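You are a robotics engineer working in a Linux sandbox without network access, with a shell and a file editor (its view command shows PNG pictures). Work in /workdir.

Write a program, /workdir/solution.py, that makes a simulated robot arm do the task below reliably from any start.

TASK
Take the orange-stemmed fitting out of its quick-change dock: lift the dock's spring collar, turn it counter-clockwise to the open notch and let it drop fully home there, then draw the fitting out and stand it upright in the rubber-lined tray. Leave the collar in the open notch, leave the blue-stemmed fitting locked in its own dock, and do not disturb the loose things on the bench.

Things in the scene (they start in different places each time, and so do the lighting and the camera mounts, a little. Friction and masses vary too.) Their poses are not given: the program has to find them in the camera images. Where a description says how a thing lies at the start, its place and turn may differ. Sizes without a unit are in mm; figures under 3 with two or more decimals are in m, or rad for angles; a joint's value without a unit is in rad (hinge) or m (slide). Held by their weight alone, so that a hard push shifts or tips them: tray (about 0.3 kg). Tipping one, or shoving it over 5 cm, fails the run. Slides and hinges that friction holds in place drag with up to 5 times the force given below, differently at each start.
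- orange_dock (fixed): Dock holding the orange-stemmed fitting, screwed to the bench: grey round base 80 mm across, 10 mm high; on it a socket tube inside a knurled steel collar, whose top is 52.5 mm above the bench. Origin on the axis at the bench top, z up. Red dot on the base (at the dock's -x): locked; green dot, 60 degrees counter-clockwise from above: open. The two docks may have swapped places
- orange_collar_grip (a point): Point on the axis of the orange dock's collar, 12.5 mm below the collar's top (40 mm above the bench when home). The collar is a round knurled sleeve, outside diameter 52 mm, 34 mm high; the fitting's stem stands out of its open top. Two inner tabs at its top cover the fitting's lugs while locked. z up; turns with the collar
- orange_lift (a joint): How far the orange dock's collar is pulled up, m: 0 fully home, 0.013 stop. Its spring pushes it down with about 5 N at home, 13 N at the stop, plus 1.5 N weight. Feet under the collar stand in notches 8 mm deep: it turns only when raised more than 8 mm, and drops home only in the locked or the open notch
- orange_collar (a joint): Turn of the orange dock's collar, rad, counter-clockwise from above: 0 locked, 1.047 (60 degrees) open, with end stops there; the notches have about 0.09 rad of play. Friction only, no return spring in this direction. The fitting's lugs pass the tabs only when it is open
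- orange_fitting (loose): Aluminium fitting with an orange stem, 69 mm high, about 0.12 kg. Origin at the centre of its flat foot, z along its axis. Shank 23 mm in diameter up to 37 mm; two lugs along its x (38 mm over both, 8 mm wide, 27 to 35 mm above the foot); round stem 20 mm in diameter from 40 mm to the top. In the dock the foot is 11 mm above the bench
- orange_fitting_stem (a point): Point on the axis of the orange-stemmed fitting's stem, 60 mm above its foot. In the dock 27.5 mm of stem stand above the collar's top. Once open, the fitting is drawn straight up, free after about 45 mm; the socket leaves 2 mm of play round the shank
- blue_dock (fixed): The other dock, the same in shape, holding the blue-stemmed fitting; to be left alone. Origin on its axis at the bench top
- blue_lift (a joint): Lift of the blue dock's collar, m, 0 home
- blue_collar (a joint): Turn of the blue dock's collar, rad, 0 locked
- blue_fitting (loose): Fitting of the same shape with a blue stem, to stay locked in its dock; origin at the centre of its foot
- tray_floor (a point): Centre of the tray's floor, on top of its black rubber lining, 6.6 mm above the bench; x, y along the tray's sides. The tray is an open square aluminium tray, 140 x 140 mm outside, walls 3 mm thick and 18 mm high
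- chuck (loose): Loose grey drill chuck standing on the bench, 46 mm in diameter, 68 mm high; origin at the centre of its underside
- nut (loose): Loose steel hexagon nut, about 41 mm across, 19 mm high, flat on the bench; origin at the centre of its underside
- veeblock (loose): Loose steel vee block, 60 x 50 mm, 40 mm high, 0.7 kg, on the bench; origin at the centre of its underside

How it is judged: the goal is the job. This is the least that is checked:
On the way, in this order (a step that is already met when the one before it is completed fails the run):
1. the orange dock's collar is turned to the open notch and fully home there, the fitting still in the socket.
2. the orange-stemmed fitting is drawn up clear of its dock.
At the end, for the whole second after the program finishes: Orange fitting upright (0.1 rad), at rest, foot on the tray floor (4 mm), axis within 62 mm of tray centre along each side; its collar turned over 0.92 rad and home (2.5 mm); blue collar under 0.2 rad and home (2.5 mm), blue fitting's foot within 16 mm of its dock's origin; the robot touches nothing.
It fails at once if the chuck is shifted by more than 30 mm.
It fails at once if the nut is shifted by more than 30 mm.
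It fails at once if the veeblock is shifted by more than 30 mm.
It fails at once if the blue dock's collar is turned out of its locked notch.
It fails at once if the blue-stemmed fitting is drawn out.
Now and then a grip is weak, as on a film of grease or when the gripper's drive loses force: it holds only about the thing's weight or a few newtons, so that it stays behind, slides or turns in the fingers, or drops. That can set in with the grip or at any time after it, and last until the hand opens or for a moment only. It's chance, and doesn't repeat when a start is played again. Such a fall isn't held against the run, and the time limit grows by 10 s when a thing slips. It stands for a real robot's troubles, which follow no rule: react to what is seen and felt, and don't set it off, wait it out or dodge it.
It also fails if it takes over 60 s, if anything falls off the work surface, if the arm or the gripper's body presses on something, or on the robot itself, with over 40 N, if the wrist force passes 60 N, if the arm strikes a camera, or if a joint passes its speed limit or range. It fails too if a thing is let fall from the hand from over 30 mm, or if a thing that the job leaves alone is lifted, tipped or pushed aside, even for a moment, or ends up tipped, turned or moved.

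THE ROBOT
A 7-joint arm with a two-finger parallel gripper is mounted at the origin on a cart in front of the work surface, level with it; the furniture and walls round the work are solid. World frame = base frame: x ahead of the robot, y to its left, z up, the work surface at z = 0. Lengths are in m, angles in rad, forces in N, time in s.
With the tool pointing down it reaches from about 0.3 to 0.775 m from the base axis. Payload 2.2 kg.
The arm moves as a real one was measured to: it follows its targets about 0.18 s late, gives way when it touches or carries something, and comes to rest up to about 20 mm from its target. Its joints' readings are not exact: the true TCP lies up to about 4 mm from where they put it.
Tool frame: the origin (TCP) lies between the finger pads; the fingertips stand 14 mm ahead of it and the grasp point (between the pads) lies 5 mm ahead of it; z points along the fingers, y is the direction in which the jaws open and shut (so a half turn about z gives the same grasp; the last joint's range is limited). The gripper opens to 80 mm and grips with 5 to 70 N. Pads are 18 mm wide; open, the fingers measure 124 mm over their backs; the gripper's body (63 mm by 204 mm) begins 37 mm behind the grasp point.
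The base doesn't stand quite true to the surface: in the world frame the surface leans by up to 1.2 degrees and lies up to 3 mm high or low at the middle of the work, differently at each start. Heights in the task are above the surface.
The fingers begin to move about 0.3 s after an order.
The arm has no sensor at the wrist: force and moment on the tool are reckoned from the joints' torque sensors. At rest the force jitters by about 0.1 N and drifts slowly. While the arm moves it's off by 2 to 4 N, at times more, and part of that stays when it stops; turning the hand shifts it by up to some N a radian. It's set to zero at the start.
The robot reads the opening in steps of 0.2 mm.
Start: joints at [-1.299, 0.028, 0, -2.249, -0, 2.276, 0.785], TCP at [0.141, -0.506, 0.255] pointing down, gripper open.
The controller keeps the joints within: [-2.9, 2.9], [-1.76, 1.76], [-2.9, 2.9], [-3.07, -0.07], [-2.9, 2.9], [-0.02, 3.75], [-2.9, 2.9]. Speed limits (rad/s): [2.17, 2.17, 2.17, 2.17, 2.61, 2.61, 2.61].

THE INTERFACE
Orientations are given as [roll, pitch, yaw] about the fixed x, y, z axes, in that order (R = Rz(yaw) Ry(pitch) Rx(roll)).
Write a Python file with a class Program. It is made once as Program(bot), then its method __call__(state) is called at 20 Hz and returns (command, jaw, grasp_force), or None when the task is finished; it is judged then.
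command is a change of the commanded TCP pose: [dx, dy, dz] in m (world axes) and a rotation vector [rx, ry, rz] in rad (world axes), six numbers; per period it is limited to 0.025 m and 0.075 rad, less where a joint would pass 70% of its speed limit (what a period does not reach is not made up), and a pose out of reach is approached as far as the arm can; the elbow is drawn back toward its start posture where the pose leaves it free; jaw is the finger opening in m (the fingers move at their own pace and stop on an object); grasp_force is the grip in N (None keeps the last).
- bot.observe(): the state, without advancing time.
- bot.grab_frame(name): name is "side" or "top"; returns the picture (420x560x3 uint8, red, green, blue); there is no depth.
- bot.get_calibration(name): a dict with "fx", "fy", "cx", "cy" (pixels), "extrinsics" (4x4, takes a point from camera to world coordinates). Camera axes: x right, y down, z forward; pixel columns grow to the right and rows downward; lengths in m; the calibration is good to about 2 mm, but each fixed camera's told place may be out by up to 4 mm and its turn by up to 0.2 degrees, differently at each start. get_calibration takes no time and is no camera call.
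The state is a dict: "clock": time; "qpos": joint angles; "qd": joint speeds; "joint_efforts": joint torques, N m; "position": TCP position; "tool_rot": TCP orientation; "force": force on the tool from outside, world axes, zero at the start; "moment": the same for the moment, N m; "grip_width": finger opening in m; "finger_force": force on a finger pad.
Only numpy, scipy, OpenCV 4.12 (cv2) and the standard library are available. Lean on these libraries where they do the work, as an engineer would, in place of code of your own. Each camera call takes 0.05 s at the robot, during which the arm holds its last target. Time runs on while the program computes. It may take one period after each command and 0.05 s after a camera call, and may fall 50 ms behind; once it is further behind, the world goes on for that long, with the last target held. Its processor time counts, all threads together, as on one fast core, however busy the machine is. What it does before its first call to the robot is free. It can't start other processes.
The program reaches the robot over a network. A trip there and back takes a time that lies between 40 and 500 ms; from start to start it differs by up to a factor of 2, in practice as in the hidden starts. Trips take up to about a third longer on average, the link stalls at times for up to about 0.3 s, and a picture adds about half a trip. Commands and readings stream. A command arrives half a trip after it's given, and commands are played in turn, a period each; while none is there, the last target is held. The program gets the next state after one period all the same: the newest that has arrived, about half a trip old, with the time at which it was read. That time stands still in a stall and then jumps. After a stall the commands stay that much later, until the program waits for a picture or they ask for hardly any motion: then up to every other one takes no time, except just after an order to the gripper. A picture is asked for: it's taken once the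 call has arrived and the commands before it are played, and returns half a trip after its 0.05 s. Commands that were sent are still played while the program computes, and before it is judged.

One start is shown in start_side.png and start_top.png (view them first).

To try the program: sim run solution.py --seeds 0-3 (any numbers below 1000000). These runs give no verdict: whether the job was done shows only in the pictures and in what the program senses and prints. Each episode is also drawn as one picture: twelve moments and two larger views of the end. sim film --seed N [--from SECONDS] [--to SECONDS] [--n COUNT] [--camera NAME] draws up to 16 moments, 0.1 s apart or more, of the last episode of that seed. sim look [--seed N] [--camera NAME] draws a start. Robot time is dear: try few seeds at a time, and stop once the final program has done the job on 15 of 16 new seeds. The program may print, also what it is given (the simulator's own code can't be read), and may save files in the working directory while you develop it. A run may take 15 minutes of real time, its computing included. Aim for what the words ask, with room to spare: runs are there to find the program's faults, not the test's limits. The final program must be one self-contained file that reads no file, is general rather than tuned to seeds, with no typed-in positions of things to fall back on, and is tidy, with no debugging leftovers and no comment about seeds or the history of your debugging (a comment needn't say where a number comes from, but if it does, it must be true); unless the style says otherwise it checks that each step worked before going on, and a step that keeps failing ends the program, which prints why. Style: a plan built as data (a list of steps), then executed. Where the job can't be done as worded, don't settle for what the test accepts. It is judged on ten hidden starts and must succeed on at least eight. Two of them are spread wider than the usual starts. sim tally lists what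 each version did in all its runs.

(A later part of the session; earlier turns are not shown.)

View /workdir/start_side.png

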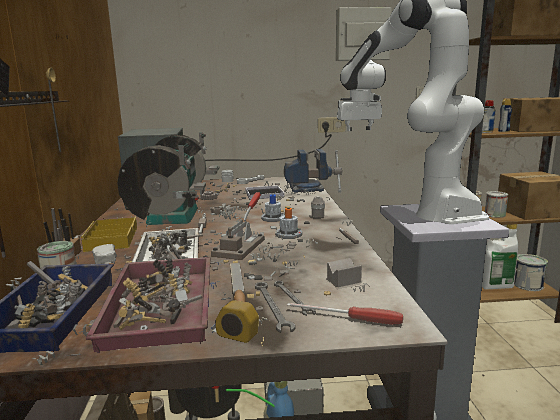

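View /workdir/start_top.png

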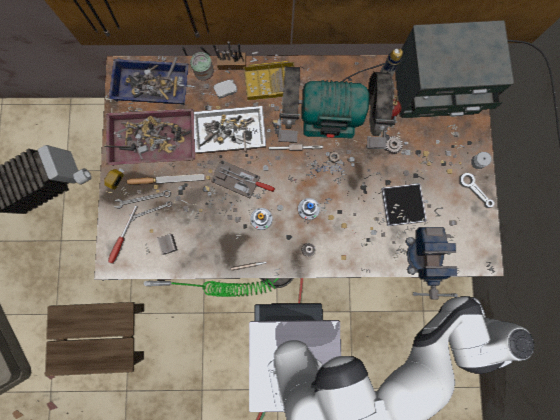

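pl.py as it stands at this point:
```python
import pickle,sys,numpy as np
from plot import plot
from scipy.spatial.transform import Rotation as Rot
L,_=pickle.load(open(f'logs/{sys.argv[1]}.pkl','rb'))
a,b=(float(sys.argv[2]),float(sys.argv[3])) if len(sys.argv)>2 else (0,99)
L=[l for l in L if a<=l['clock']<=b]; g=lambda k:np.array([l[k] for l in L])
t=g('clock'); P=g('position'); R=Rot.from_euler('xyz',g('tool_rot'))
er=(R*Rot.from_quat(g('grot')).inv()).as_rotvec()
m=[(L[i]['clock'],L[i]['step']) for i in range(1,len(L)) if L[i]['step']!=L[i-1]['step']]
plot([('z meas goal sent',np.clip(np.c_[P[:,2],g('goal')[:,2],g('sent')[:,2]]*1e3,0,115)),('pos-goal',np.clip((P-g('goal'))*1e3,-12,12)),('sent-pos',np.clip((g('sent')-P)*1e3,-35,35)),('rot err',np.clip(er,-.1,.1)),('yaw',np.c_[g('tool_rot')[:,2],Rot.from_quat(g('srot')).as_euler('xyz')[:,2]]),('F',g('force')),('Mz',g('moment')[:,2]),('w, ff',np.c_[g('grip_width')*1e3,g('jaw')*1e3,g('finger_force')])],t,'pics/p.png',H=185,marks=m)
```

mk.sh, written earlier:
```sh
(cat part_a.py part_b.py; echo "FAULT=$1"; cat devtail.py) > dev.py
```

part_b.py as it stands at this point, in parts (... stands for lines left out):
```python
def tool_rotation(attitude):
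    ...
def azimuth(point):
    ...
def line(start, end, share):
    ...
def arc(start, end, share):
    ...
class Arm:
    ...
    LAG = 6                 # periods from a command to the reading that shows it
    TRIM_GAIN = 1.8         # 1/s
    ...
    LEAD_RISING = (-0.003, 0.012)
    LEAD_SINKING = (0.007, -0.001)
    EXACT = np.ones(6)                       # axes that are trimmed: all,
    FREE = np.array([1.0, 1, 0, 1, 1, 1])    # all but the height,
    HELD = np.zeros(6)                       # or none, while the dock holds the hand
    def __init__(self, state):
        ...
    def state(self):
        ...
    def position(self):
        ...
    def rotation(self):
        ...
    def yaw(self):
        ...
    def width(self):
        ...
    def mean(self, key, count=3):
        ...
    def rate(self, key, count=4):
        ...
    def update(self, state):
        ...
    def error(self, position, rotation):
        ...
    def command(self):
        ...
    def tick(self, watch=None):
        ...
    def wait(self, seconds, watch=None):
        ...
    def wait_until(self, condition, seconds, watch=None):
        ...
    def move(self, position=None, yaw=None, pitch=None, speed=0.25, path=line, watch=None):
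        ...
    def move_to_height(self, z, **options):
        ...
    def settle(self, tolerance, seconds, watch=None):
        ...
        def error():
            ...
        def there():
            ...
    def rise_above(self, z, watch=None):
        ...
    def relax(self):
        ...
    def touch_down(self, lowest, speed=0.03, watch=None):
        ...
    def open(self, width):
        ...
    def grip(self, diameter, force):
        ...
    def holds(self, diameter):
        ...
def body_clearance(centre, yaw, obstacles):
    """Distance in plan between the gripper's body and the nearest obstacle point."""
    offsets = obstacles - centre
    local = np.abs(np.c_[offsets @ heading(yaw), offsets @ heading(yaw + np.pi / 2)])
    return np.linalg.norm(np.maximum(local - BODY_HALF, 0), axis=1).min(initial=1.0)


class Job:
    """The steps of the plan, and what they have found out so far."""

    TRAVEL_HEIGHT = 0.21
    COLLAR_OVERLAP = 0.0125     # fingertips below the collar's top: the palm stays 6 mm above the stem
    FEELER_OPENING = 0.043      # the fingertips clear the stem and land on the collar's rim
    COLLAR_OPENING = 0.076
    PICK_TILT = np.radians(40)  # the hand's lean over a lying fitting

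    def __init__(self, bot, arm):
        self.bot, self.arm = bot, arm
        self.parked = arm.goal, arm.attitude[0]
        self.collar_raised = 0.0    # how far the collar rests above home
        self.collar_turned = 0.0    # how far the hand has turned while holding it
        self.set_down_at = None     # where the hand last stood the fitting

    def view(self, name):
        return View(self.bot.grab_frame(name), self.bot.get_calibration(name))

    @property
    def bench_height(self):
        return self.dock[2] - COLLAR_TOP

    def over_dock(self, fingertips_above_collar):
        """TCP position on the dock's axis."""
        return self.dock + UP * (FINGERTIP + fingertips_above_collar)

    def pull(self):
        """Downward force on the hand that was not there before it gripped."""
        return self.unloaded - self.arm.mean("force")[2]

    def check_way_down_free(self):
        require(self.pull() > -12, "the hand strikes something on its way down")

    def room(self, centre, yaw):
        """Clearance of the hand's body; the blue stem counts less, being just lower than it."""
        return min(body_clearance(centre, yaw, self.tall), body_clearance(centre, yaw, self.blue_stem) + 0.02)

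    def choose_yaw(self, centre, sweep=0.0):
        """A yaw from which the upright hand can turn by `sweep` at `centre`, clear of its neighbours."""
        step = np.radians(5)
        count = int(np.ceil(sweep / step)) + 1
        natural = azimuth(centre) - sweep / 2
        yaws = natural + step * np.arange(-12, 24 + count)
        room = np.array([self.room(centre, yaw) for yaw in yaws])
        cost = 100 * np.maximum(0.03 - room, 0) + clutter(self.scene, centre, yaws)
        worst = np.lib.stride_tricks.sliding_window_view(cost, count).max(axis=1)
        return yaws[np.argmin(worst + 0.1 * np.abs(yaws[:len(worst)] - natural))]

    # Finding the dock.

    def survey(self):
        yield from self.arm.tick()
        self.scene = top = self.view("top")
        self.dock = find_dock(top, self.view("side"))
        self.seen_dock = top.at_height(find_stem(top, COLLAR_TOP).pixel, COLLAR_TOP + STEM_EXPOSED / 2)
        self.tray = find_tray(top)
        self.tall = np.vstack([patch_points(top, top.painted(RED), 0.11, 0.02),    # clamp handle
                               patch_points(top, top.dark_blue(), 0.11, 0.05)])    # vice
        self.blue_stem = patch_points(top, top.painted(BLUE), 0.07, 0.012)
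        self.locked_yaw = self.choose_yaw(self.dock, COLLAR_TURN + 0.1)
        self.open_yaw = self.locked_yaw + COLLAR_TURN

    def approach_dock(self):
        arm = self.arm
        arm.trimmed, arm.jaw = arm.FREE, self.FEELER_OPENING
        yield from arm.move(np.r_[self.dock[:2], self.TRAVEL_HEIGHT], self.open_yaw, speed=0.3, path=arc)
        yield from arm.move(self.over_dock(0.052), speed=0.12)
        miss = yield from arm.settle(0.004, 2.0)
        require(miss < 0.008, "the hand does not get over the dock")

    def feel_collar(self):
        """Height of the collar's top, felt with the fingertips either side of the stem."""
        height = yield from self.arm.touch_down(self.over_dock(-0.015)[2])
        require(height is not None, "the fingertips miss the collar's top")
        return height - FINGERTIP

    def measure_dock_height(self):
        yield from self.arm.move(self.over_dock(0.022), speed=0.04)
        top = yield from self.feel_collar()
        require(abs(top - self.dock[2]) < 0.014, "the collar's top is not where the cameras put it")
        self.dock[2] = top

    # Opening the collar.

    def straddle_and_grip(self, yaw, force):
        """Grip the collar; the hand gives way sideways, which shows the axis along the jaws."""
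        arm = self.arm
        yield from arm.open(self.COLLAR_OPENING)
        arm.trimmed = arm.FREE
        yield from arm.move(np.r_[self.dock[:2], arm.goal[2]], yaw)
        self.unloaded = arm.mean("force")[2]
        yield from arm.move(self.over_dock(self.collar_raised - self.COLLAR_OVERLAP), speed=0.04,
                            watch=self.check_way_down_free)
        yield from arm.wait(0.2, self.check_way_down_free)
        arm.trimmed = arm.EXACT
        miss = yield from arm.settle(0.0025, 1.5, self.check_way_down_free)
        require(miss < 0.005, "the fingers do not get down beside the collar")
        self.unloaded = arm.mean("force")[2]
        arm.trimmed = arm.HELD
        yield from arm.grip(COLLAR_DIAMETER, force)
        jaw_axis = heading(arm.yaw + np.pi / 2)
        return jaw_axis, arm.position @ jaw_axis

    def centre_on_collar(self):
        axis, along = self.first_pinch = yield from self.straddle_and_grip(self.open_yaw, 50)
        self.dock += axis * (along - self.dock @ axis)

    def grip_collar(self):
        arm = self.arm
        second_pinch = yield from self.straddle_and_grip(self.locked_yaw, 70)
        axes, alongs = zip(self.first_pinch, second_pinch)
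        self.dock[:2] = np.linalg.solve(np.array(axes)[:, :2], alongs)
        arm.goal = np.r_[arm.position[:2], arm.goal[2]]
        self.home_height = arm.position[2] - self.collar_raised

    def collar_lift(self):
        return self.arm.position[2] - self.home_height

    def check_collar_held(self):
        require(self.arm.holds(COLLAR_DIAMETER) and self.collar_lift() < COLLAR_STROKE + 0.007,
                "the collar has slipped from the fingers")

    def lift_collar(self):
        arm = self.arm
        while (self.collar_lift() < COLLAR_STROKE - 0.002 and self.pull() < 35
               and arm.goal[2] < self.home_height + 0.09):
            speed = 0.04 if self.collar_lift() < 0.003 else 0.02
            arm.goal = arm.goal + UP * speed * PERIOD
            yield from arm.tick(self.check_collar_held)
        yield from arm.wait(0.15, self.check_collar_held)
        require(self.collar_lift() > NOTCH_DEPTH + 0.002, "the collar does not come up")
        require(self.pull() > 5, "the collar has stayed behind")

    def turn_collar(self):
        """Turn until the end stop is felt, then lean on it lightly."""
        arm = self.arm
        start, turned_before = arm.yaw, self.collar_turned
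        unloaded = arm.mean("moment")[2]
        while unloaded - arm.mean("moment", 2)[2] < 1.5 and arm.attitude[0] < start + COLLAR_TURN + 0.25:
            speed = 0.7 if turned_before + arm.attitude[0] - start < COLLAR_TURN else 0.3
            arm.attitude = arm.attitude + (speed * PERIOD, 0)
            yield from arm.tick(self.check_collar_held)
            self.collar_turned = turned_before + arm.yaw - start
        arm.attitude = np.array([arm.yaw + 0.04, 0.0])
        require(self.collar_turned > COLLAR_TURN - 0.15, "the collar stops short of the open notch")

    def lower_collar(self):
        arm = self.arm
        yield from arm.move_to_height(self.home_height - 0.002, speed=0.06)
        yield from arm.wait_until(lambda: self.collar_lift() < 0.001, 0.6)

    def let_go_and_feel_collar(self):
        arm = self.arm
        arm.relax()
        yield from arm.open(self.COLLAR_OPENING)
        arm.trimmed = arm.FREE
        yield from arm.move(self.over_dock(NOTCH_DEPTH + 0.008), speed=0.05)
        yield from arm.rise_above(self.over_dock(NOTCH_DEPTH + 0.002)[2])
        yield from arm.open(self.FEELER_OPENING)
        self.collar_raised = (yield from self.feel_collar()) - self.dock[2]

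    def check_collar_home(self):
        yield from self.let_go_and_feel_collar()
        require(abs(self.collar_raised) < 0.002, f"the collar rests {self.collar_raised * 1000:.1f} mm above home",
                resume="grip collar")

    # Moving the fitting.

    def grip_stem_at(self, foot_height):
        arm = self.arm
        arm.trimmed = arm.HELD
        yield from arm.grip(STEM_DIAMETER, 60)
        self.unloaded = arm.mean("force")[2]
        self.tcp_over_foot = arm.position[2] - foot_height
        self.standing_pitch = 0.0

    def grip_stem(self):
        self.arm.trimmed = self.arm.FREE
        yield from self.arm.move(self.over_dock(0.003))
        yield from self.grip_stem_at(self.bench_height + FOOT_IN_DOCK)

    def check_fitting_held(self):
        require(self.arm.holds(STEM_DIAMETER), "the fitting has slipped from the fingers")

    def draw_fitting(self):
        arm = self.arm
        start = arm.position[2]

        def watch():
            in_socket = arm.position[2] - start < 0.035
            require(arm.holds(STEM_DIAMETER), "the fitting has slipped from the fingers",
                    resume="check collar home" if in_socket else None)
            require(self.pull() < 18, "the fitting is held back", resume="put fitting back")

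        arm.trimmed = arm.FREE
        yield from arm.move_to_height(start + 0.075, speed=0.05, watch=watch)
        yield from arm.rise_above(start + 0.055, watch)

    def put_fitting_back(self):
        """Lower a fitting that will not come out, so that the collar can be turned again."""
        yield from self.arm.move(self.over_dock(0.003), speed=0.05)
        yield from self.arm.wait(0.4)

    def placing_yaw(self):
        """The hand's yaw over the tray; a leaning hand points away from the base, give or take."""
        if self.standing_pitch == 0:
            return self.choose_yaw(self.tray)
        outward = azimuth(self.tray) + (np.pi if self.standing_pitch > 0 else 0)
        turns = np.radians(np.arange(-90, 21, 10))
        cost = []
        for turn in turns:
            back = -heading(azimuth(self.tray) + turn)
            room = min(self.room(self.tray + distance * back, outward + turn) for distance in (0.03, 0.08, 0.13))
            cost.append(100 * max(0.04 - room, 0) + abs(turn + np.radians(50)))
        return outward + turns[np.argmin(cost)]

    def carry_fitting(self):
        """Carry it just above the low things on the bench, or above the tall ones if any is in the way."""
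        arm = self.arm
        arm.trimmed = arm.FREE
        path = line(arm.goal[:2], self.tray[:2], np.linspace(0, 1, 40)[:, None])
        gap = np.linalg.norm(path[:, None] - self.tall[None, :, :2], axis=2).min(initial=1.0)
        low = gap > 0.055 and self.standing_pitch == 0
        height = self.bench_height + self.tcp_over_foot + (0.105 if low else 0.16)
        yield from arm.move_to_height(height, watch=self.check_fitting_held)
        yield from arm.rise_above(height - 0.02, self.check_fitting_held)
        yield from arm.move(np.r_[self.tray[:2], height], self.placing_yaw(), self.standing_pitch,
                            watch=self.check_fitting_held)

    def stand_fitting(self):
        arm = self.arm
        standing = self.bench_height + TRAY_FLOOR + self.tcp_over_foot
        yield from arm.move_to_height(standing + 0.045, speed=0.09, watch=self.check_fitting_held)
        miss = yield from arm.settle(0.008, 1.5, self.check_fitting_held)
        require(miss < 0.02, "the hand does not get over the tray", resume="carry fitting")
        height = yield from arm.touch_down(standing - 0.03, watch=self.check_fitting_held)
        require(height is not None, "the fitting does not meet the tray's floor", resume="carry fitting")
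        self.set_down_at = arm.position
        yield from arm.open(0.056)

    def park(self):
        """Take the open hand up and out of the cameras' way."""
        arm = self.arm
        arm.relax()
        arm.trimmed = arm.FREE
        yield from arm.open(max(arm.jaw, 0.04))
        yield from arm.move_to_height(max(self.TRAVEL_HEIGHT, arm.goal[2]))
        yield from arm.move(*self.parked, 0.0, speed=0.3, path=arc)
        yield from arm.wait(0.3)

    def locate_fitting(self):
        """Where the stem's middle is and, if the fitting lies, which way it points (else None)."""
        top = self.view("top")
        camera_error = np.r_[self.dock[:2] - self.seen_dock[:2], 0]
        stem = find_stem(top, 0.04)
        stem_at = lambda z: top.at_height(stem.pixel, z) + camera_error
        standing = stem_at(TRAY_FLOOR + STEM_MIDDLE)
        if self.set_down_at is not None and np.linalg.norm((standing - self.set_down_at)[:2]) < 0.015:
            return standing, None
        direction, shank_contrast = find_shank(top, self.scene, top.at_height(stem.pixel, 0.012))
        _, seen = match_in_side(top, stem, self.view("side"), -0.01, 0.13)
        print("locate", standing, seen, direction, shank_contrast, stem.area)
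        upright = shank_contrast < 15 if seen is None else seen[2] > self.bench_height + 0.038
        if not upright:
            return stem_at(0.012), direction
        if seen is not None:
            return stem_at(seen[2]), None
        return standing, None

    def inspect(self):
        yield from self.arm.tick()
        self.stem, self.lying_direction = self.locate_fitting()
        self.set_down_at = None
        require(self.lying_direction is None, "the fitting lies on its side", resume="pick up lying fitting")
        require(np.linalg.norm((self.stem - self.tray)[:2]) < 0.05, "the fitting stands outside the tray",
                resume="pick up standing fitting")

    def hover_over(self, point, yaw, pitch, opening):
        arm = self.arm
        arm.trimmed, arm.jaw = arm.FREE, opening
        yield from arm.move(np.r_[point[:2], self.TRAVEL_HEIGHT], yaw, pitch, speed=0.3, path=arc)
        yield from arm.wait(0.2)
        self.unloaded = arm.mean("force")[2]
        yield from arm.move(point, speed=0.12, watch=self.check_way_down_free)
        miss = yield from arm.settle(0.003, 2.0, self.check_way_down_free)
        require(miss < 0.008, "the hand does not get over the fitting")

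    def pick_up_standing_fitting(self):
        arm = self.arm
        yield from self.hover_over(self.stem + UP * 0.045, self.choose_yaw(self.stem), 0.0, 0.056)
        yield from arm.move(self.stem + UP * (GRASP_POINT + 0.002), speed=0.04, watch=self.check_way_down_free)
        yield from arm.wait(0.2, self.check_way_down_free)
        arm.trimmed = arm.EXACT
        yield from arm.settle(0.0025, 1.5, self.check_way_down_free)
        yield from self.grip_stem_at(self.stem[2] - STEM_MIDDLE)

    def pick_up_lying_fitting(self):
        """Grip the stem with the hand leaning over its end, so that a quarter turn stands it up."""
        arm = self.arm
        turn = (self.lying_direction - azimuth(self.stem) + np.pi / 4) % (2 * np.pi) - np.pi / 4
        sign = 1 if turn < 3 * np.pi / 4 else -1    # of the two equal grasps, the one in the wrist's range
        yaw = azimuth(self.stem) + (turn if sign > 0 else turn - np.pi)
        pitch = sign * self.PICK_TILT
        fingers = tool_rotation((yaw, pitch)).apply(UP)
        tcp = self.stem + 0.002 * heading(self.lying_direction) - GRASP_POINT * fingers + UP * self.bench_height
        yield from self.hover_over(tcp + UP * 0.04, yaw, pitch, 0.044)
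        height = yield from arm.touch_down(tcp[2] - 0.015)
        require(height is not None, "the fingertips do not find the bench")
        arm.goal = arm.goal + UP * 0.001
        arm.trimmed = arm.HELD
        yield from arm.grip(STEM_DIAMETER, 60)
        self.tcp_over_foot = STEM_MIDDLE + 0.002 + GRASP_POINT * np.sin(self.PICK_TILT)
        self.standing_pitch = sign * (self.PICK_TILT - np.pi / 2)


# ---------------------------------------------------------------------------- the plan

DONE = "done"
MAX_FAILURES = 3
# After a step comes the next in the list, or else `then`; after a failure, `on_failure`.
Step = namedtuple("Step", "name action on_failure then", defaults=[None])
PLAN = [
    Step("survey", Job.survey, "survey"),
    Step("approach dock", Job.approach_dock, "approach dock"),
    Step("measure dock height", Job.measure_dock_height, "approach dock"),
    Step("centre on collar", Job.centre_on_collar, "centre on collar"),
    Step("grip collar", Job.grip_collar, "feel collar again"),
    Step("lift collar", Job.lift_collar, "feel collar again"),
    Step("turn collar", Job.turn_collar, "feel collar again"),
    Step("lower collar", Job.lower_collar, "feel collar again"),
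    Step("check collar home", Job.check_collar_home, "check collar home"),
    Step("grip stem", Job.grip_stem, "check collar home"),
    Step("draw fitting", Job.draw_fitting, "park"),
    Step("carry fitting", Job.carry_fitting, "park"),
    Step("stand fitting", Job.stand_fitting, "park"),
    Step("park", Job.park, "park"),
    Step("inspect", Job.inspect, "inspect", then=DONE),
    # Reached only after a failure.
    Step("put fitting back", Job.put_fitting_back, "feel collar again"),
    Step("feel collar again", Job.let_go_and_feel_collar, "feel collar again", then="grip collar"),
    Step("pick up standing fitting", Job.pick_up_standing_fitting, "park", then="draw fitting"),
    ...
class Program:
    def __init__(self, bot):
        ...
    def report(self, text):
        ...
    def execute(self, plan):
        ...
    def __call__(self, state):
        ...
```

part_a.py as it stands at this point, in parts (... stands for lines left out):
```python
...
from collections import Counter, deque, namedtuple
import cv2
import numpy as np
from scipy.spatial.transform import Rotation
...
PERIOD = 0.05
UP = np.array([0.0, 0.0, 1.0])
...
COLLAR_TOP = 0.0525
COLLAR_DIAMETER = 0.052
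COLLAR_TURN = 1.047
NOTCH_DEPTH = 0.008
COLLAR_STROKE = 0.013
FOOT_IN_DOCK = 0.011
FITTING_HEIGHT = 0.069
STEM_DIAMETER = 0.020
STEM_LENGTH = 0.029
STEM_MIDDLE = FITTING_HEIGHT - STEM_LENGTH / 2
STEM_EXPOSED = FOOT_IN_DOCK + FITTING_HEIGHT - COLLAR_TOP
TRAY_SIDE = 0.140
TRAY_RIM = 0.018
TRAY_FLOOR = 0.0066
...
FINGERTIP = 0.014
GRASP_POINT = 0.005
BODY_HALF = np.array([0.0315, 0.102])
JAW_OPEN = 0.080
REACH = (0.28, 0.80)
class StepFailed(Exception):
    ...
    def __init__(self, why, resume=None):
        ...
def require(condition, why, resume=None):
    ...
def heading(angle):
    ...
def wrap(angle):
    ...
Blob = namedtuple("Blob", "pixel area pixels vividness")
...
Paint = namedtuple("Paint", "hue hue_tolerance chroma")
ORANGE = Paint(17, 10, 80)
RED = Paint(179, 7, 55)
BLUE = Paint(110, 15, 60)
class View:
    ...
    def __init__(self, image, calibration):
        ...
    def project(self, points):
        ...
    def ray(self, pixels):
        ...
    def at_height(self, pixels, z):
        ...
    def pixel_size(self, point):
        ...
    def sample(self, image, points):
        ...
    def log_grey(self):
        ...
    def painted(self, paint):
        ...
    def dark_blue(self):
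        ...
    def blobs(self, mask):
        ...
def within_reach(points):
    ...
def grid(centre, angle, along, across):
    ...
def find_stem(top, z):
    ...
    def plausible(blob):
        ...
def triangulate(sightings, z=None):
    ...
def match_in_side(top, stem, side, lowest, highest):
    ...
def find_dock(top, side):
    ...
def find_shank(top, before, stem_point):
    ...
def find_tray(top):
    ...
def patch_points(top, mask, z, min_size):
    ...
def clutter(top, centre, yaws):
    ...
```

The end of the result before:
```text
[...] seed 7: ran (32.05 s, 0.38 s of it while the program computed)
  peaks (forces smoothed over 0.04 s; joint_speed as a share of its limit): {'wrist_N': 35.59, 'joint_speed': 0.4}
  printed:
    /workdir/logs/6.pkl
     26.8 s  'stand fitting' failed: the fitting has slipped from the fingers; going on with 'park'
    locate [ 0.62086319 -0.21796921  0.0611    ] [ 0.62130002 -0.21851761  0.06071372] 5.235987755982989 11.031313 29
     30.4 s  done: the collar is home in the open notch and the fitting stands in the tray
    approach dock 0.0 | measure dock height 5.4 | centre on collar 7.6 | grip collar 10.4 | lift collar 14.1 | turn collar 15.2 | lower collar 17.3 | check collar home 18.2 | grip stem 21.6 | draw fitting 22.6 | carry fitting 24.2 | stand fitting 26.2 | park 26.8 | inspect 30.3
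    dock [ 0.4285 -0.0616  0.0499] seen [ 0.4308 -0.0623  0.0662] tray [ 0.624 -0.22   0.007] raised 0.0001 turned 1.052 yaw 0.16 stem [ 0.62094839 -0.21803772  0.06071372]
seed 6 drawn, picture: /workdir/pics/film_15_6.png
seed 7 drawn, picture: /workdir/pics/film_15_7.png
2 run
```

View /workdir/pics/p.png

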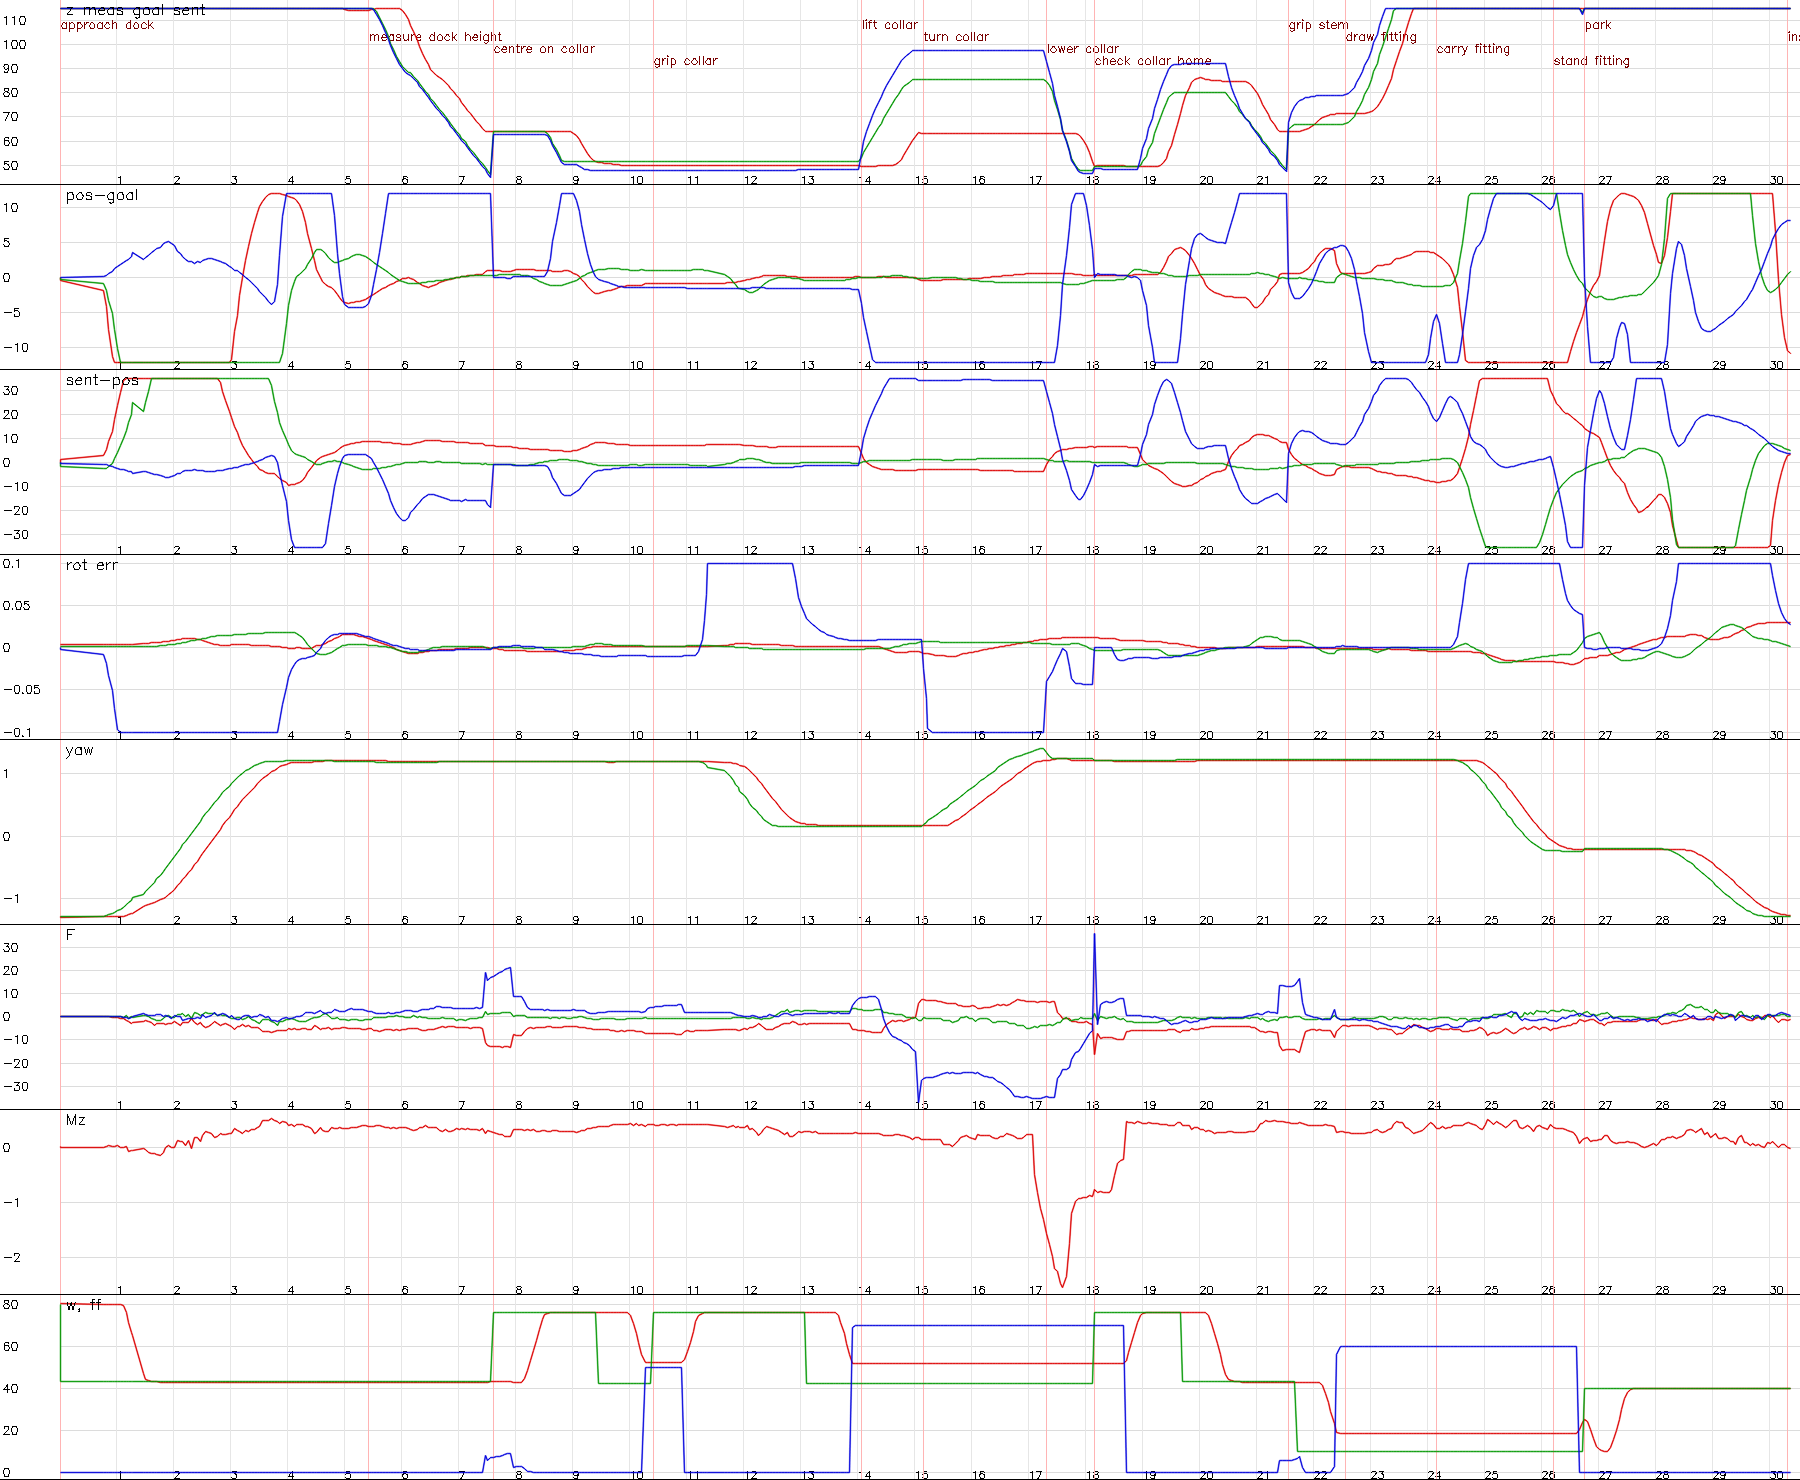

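```bash
cd /workdir; python3 pl.py 7 27 56; sim film --seed 6 --from 35 --to 52 --n 12 --camera side
```

View /workdir/pics/p.png

View /workdir/pics/film_15_6.png

```text
picture: /workdir/pics/part_1_6.png
```

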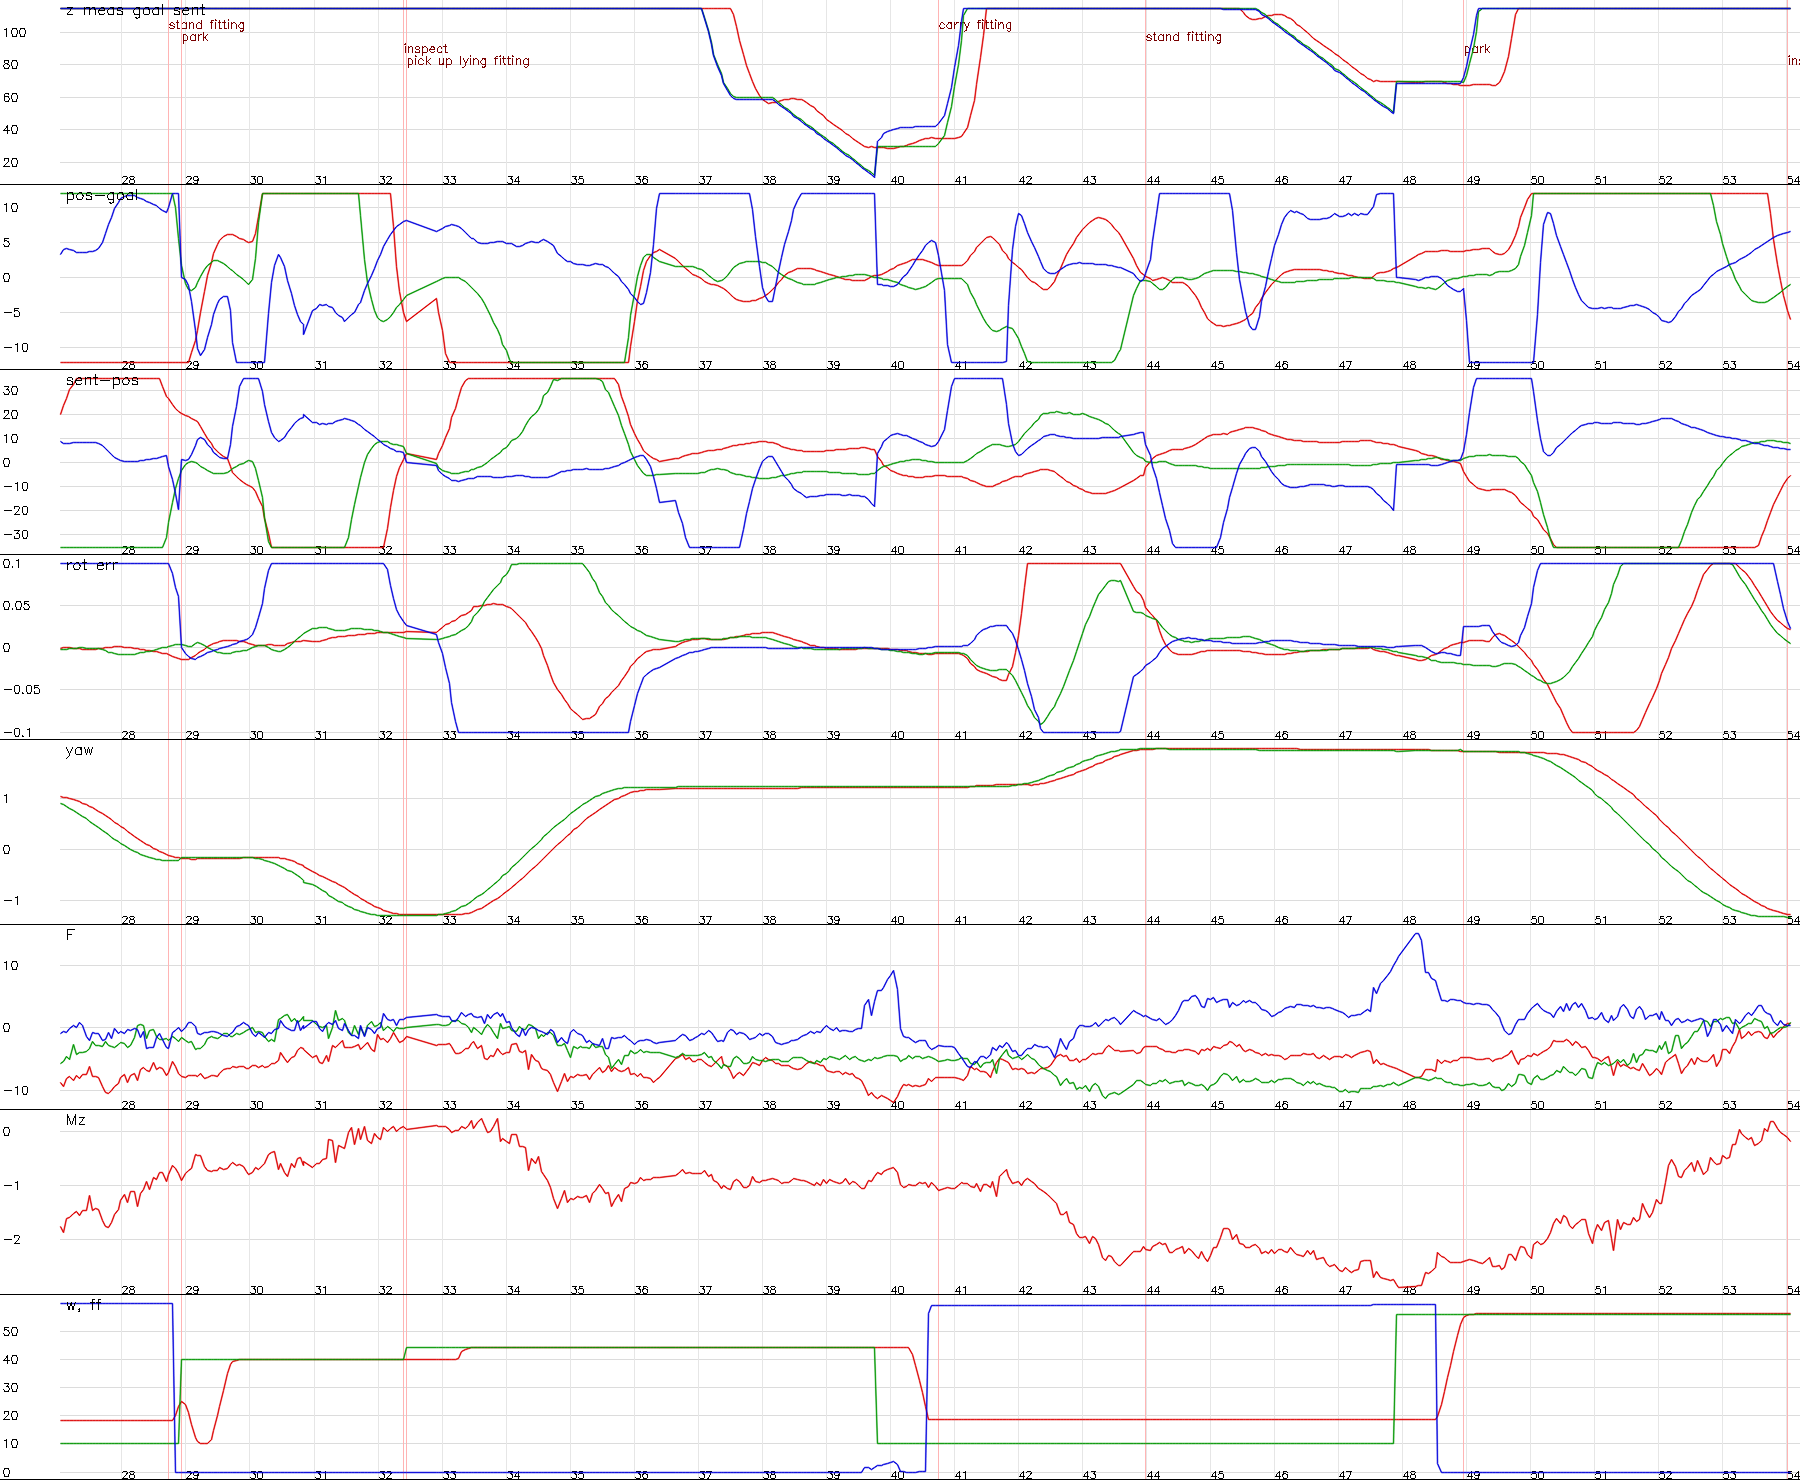

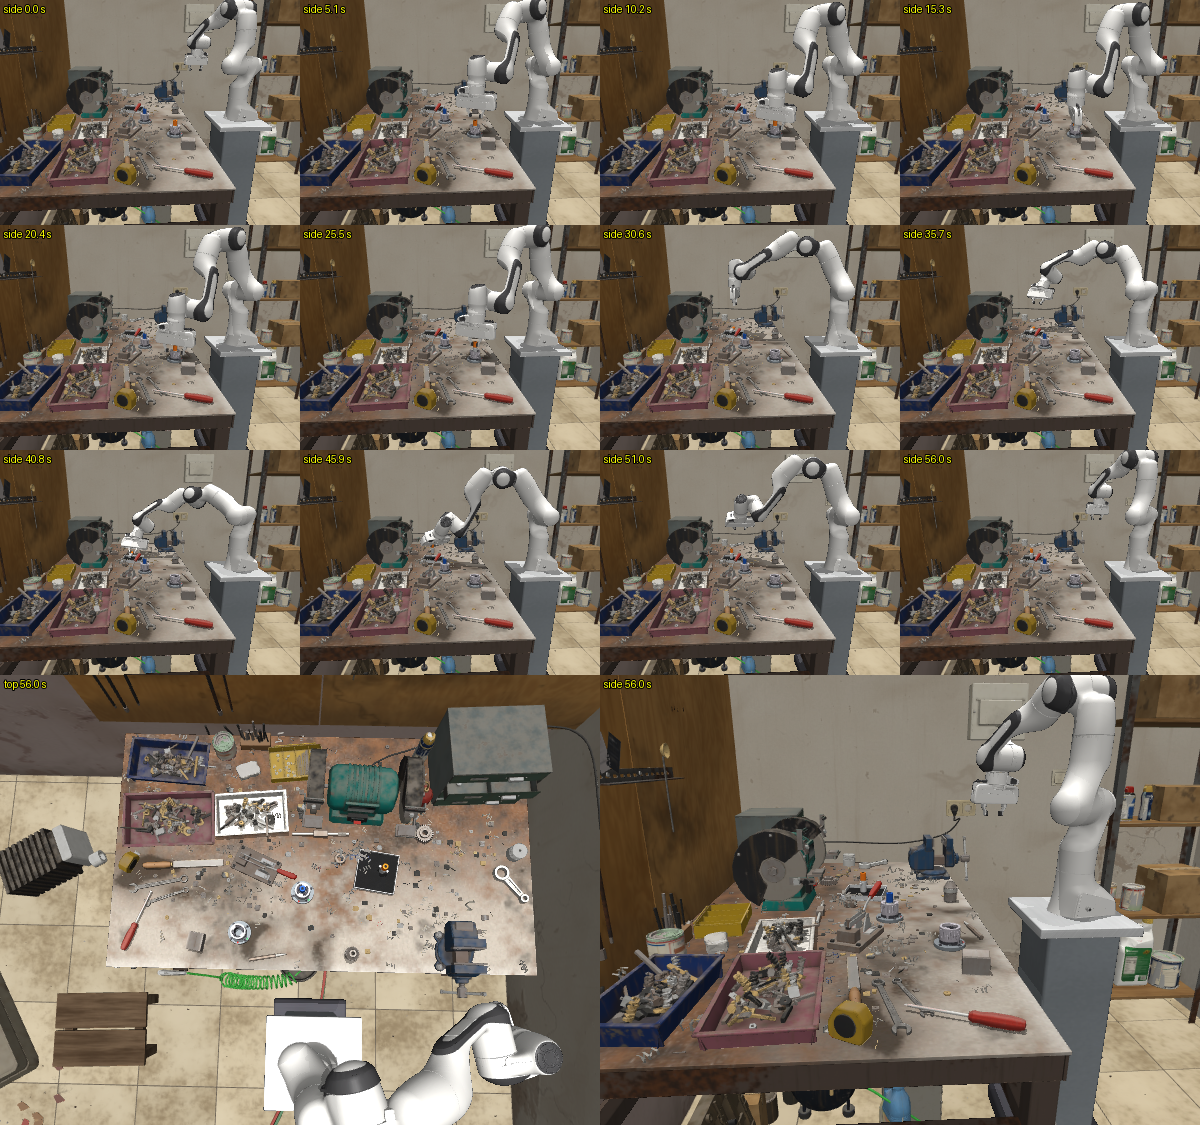

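```bash
cd /workdir; python3 - <<'E'
s=open('part_b.py').read()
def rep(a,b):
    global s
    assert s.count(a)==1,(a,s.count(a)); s=s.replace(a,b)
rep("speed = 0.04 if self.collar_lift() < 0.003 else 0.02","speed = 0.03 if self.collar_lift() < 0.001 else 0.014")
rep("and self.pull() < 35","and self.pull() < 30")
rep('''            yield from arm.tick(self.check_collar_held)
            self.collar_turned =''','''            if self.pull() > 24:
                arm.trim[2] -= 0.008 * PERIOD    # no need to pull harder against the stop
            yield from arm.tick(self.check_collar_held)
            self.collar_turned =''')
rep('''        arm = self.arm
        yield from arm.move_to_height(self.home_height - 0.002, speed=0.06)
        yield from arm.wait_until(lambda: self.collar_lift() < 0.001, 0.6)
''','''        """Let the spring take the collar down; the next step feels whether it got home."""
        arm = self.arm
        yield from arm.move_to_height(self.home_height + 0.006, speed=0.05)
        yield from arm.move_to_height(self.home_height - 0.002, speed=0.015)
        yield from arm.wait_until(lambda: self.collar_lift() < 0.001, 0.5)
''')
rep("    PICK_TILT = np.radians(40)  # the hand's lean over a lying fitting\n","")
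rep("self.parked = arm.goal, arm.attitude[0]","self.parked = arm.goal")
rep("yield from arm.move(*self.parked, 0.0, speed=0.3, path=arc)","yaw = arm.attitude[0] + azimuth(self.parked) - azimuth(arm.goal)\n        yield from arm.move(self.parked, yaw, 0.0, speed=0.3, path=arc)")
a=s.index("    def draw_fitting"); b=s.index("    def placing_yaw")
s=s[:a]+'''    def draw_fitting(self):
        arm = self.arm
        start = arm.position[2]

        def watch():
            risen = arm.position[2] - start
            require(arm.holds(STEM_DIAMETER), "the fitting has slipped from the fingers",
                    resume="check collar home" if risen < 0.035 else None)
            require(risen > 0.015 or arm.mean("finger_force") > 0.7 * arm.grip_force, "the grip has gone weak",
                    resume="lower fitting to regrip")
            require(self.pull() < 18, "the fitting is held back", resume="lower fitting to unlock")

        arm.trimmed = arm.FREE
        yield from arm.move_to_height(start + 0.07, speed=0.045, watch=watch)
        yield from arm.rise_above(start + 0.055, watch)

    def lower_fitting(self):
        """Let a fitting that is still in its socket back down."""
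        arm = self.arm
        yield from arm.move(self.over_dock(0.004), speed=0.05)
        down = yield from arm.wait_until(lambda: arm.position[2] < self.over_dock(0.015)[2], 1.5)
        require(down, "the fitting does not go back down")
        yield from arm.wait(0.2)

'''+s[b:]
a=s.index("    def locate_fitting"); b=s.index("    def hover_over")
s=s[:a]+'''    def locate_fitting(self):
        """The middle of the stem and, if the fitting lies, the (heading, slope) from foot to stem."""
        top = self.view("top")
        stem = find_stem(top, 0.04)
        camera_error = np.r_[self.dock[:2] - self.seen_dock[:2], 0]

        def stem_at(z):
            return top.at_height(stem.pixel, z) + camera_error

        standing = stem_at(self.bench_height + TRAY_FLOOR + STEM_MIDDLE)
        if self.set_down_at is not None and np.linalg.norm((standing - self.set_down_at)[:2]) < 0.015:
            return standing, None    # had it toppled, the stem would be far from where it was let go
        flat = self.bench_height + SHANK_DIAMETER / 2
        direction, shank_contrast = find_shank(top, self.scene, top.at_height(stem.pixel, flat))
        _, seen = match_in_side(top, stem, self.view("side"), -0.01, 0.13)
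        print("locate", standing, seen, direction, shank_contrast, stem.area)
        if seen is None:
            return (standing, None) if shank_contrast < 15 else (stem_at(flat), (direction, 0.0))
        if seen[2] > self.bench_height + (0.034 if shank_contrast < 15 else 0.046):
            return stem_at(seen[2]), None
        foot = seen - STEM_MIDDLE * heading(direction)
        rise = seen[2] - flat - (TRAY_FLOOR if np.linalg.norm((foot - self.tray)[:2]) < TRAY_SIDE / 2 else 0)
        slope = np.arcsin(rise / STEM_MIDDLE) if rise > 0.008 else 0.0
        return stem_at(seen[2] if slope else flat), (direction, slope)

    def inspect(self):
        yield from self.arm.tick()
        self.stem, self.lying = self.locate_fitting()
        self.set_down_at = None
        require(self.lying is None, "the fitting lies on its side", resume="pick up lying fitting")
        in_dock = (np.linalg.norm((self.stem - self.dock)[:2]) < 0.01
                   and self.stem[2] < self.dock[2] + STEM_EXPOSED / 2 + 0.01)
        require(not in_dock, "the fitting is back in its dock", resume="return to dock")
        require(np.linalg.norm((self.stem - self.tray)[:2]) < 0.045, "the fitting stands outside the tray's middle",
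                resume="pick up standing fitting")

'''+s[b:]
a=s.index("    def pick_up_lying_fitting"); b=s.index("# ---------------------------------------------------------------------------- the plan")
s=s[:a]+'''    def pick_up_lying_fitting(self):
        """Grip the stem with the hand leaning over its end, so that a quarter turn stands it up."""
        arm = self.arm
        direction, slope = self.lying
        turn = (direction - azimuth(self.stem) + np.pi / 4) % (2 * np.pi) - np.pi / 4
        wrist_too_far = np.hypot(*self.stem[:2]) + 0.14 * np.cos(turn) > 0.75
        lean = np.radians(25 if wrist_too_far else 40)
        sign = 1 if turn < 3 * np.pi / 4 else -1    # of the two equal grasps, the one in the wrist's range
        yaw = azimuth(self.stem) + (turn if sign > 0 else turn - np.pi)
        tcp = self.stem + 0.002 * heading(direction) - GRASP_POINT * tool_rotation((yaw, sign * lean)).apply(UP)
        yield from self.hover_over(tcp + UP * 0.04, yaw, sign * lean, 0.044)
        yield from arm.touch_down(tcp[2] + (0.003 if slope else -0.012))    # a propped-up stem is off the bench
        arm.trimmed = arm.HELD
        yield from arm.grip(STEM_DIAMETER, 60)
        self.tcp_over_foot = STEM_MIDDLE + GRASP_POINT
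        self.standing_pitch = sign * (lean + slope - np.pi / 2)


'''+s[b:]
rep('''    Step("put fitting back", Job.put_fitting_back, "feel collar again"),
''','''    Step("lower fitting to regrip", Job.lower_fitting, "lower fitting to regrip", then="check collar home"),
    Step("lower fitting to unlock", Job.lower_fitting, "lower fitting to unlock", then="feel collar again"),
''')
rep('''    Step("pick up standing fitting", Job.pick_up_standing_fitting, "park", then="draw fitting"),''','''    Step("return to dock", Job.approach_dock, "return to dock", then="check collar home"),
    Step("pick up standing fitting", Job.pick_up_standing_fitting, "park", then="carry fitting"),''')
rep('''        yield from arm.move_to_height(height, watch=self.check_fitting_held)
''','''        yield from arm.move_to_height(height, speed=0.1, watch=self.check_fitting_held)
''')
open('part_b.py','w').write(s)
s=open('part_a.py').read()
rep("STEM_DIAMETER = 0.020","SHANK_DIAMETER = 0.023\nSTEM_DIAMETER = 0.020")
open('part_a.py','w').write(s)
E
sh mk.sh "('carry fitting',1.1,'drop')"; sim run dev.py --seeds 10-11;  sim run dev.py --seeds 17
```

```text
seed 10: ran (54.58 s, 0.43 s of it while the program computed)
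  peaks (forces smoothed over 0.04 s; joint_speed as a share of its limit): {'wrist_N': 28.19, 'joint_speed': 0.56}
  printed:
    /workdir/logs/9.pkl
     29.3 s  'carry fitting' failed: the fitting has slipped from the fingers; going on with 'park'
    locate [ 0.56539795 -0.22417391  0.06252671] [ 0.5759016  -0.23008698  0.01482361] 4.817108735504349 39.646893 39
     32.6 s  'inspect' failed: the fitting lies on its side; going on with 'pick up lying fitting'
     52.8 s  done: the collar is home in the open notch and the fitting stands in the tray
    approach dock 0.0 | measure dock height 4.6 | centre on collar 6.9 | grip collar 10.1 | lift collar 15.2 | turn collar 16.9 | lower collar 19.3 | check collar home 20.4 | grip stem 24.5 | draw fitting 25.7 | carry fitting 27.5 | park 29.3 | inspect 32.6 | pick up lying fitting 32.6 | carry fitting 41.0 | stand fitting 45.0 | park 49.7 | inspect 52.8
    dock [0.5213 0.1183 0.0539] seen [0.5221 0.1209 0.0662] tray [ 0.628 -0.314  0.007] raised 0.0 turned 1.06 yaw -0.87 stem [ 0.63163011 -0.32294337  0.06252671]
seed 11: ran (69.84 s, 0.47 s of it while the program computed)
  peaks (forces smoothed over 0.04 s; joint_speed as a share of its limit): {'wrist_N': 23.07, 'joint_speed': 0.43}
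  printed:
    /workdir/logs/8.pkl
     29.2 s  'carry fitting' failed: the fitting has slipped from the fingers; going on with 'park'
    locate [ 0.44710842 -0.04941706  0.05523695] None 4.4505895925855405 43.62743 43
     32.8 s  'inspect' failed: the fitting lies on its side; going on with 'pick up lying fitting'
     39.8 s  'pick up lying fitting' failed: the fingers close to 10.0 mm; going on with 'park'
    locate [ 0.45541423 -0.05097991  0.05523695] [ 0.46107223 -0.05579867  0.0166943 ] 4.50294947014537 45.471157 43
     43.6 s  'inspect' failed: the fitting lies on its side; going on with 'pick up lying fitting'
     52.0 s  'pick up lying fitting' failed: the fingers close to 10.0 mm; going on with 'park'
    locate [ 0.4603352  -0.05132472  0.05523695] [ 0.46618876 -0.0561331   0.01683774] 4.60766922526503 44.662384 43
     56.1 s  'inspect' failed: the fitting lies on its side; going on with 'pick up lying fitting'
     64.0 s  'pick up lying fitting' failed: the fingers close to 10.0 mm; going on with 'park'
    locate [ 0.46465146 -0.05079945  0.05523695] [ 0.4720502  -0.05582883  0.0159494 ] 4.71238898038469 44.57442 40
     68.0 s  giving up, 'inspect' keeps failing: the fitting lies on its side
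    approach dock 0.0 | measure dock height 5.8 | centre on collar 8.1 | grip collar 11.1 | lift collar 16.0 | turn collar 17.5 | lower collar 19.8 | check collar home 20.9 | grip stem 24.8 | draw fitting 25.9 | carry fitting 27.6 | park 29.2 | inspect 32.7 | pick up lying fitting 32.8 | park 39.8 | inspect 43.6 | pick up lying fitting 43.6 | park 52.0 | inspect 56.1 | pick up lying fitting 56.1 | park 64.0 | inspect 67.9
    dock [0.4332 0.2877 0.0466] seen [0.4267 0.2873 0.0662] tray [ 0.582 -0.306  0.007] raised 0.0003 turned 1.06 yaw 0.62 stem [ 0.46960405 -0.05404868  0.0159494 ]
seed 10 drawn, picture: /workdir/pics/film_17_10.png
seed 11 drawn, picture: /workdir/pics/film_17_11.png
2 run
seed 17: ran (61.16 s, 0.38 s of it while the program computed)
  peaks (forces smoothed over 0.04 s; joint_speed as a share of its limit): {'wrist_N': 27.54, 'joint_speed': 0.71}
  printed:
    /workdir/logs/10.pkl
     26.0 s  'carry fitting' failed: the fitting has slipped from the fingers; going on with 'park'
    locate [ 0.54447776 -0.17723462  0.0608452 ] [ 0.55259103 -0.18311813  0.01600818] 5.445427266222308 35.757328 38
     29.0 s  'inspect' failed: the fitting lies on its side; going on with 'pick up lying fitting'
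     36.3 s  'pick up lying fitting' failed: the grip is weak; going on with 'park'
    locate [ 0.54481166 -0.17646882  0.0608452 ] [ 0.55336305 -0.18251708  0.01492954] 5.497787143782138 36.907776 35
     40.0 s  'inspect' failed: the fitting lies on its side; going on with 'pick up lying fitting'
     59.4 s  done: the collar is home in the open notch and the fitting stands in the tray
    approach dock 0.0 | measure dock height 4.2 | centre on collar 6.3 | grip collar 9.1 | lift collar 13.2 | turn collar 14.5 | lower collar 16.8 | check collar home 17.9 | grip stem 21.5 | draw fitting 22.6 | carry fitting 24.4 | park 26.0 | inspect 29.0 | pick up lying fitting 29.0 | park 36.3 | inspect 40.0 | pick up lying fitting 40.0 | carry fitting 47.0 | stand fitting 51.5 | park 56.7 | inspect 59.4
    dock [0.4479 0.0633 0.0522] seen [0.4454 0.0644 0.0662] tray [ 0.546 -0.294  0.007] raised 0.0001 turned 1.057 yaw -0.43 stem [ 0.54544485 -0.30210836  0.0608452 ]
seed 17 drawn, picture: /workdir/pics/film_18_17.png
1 run
```

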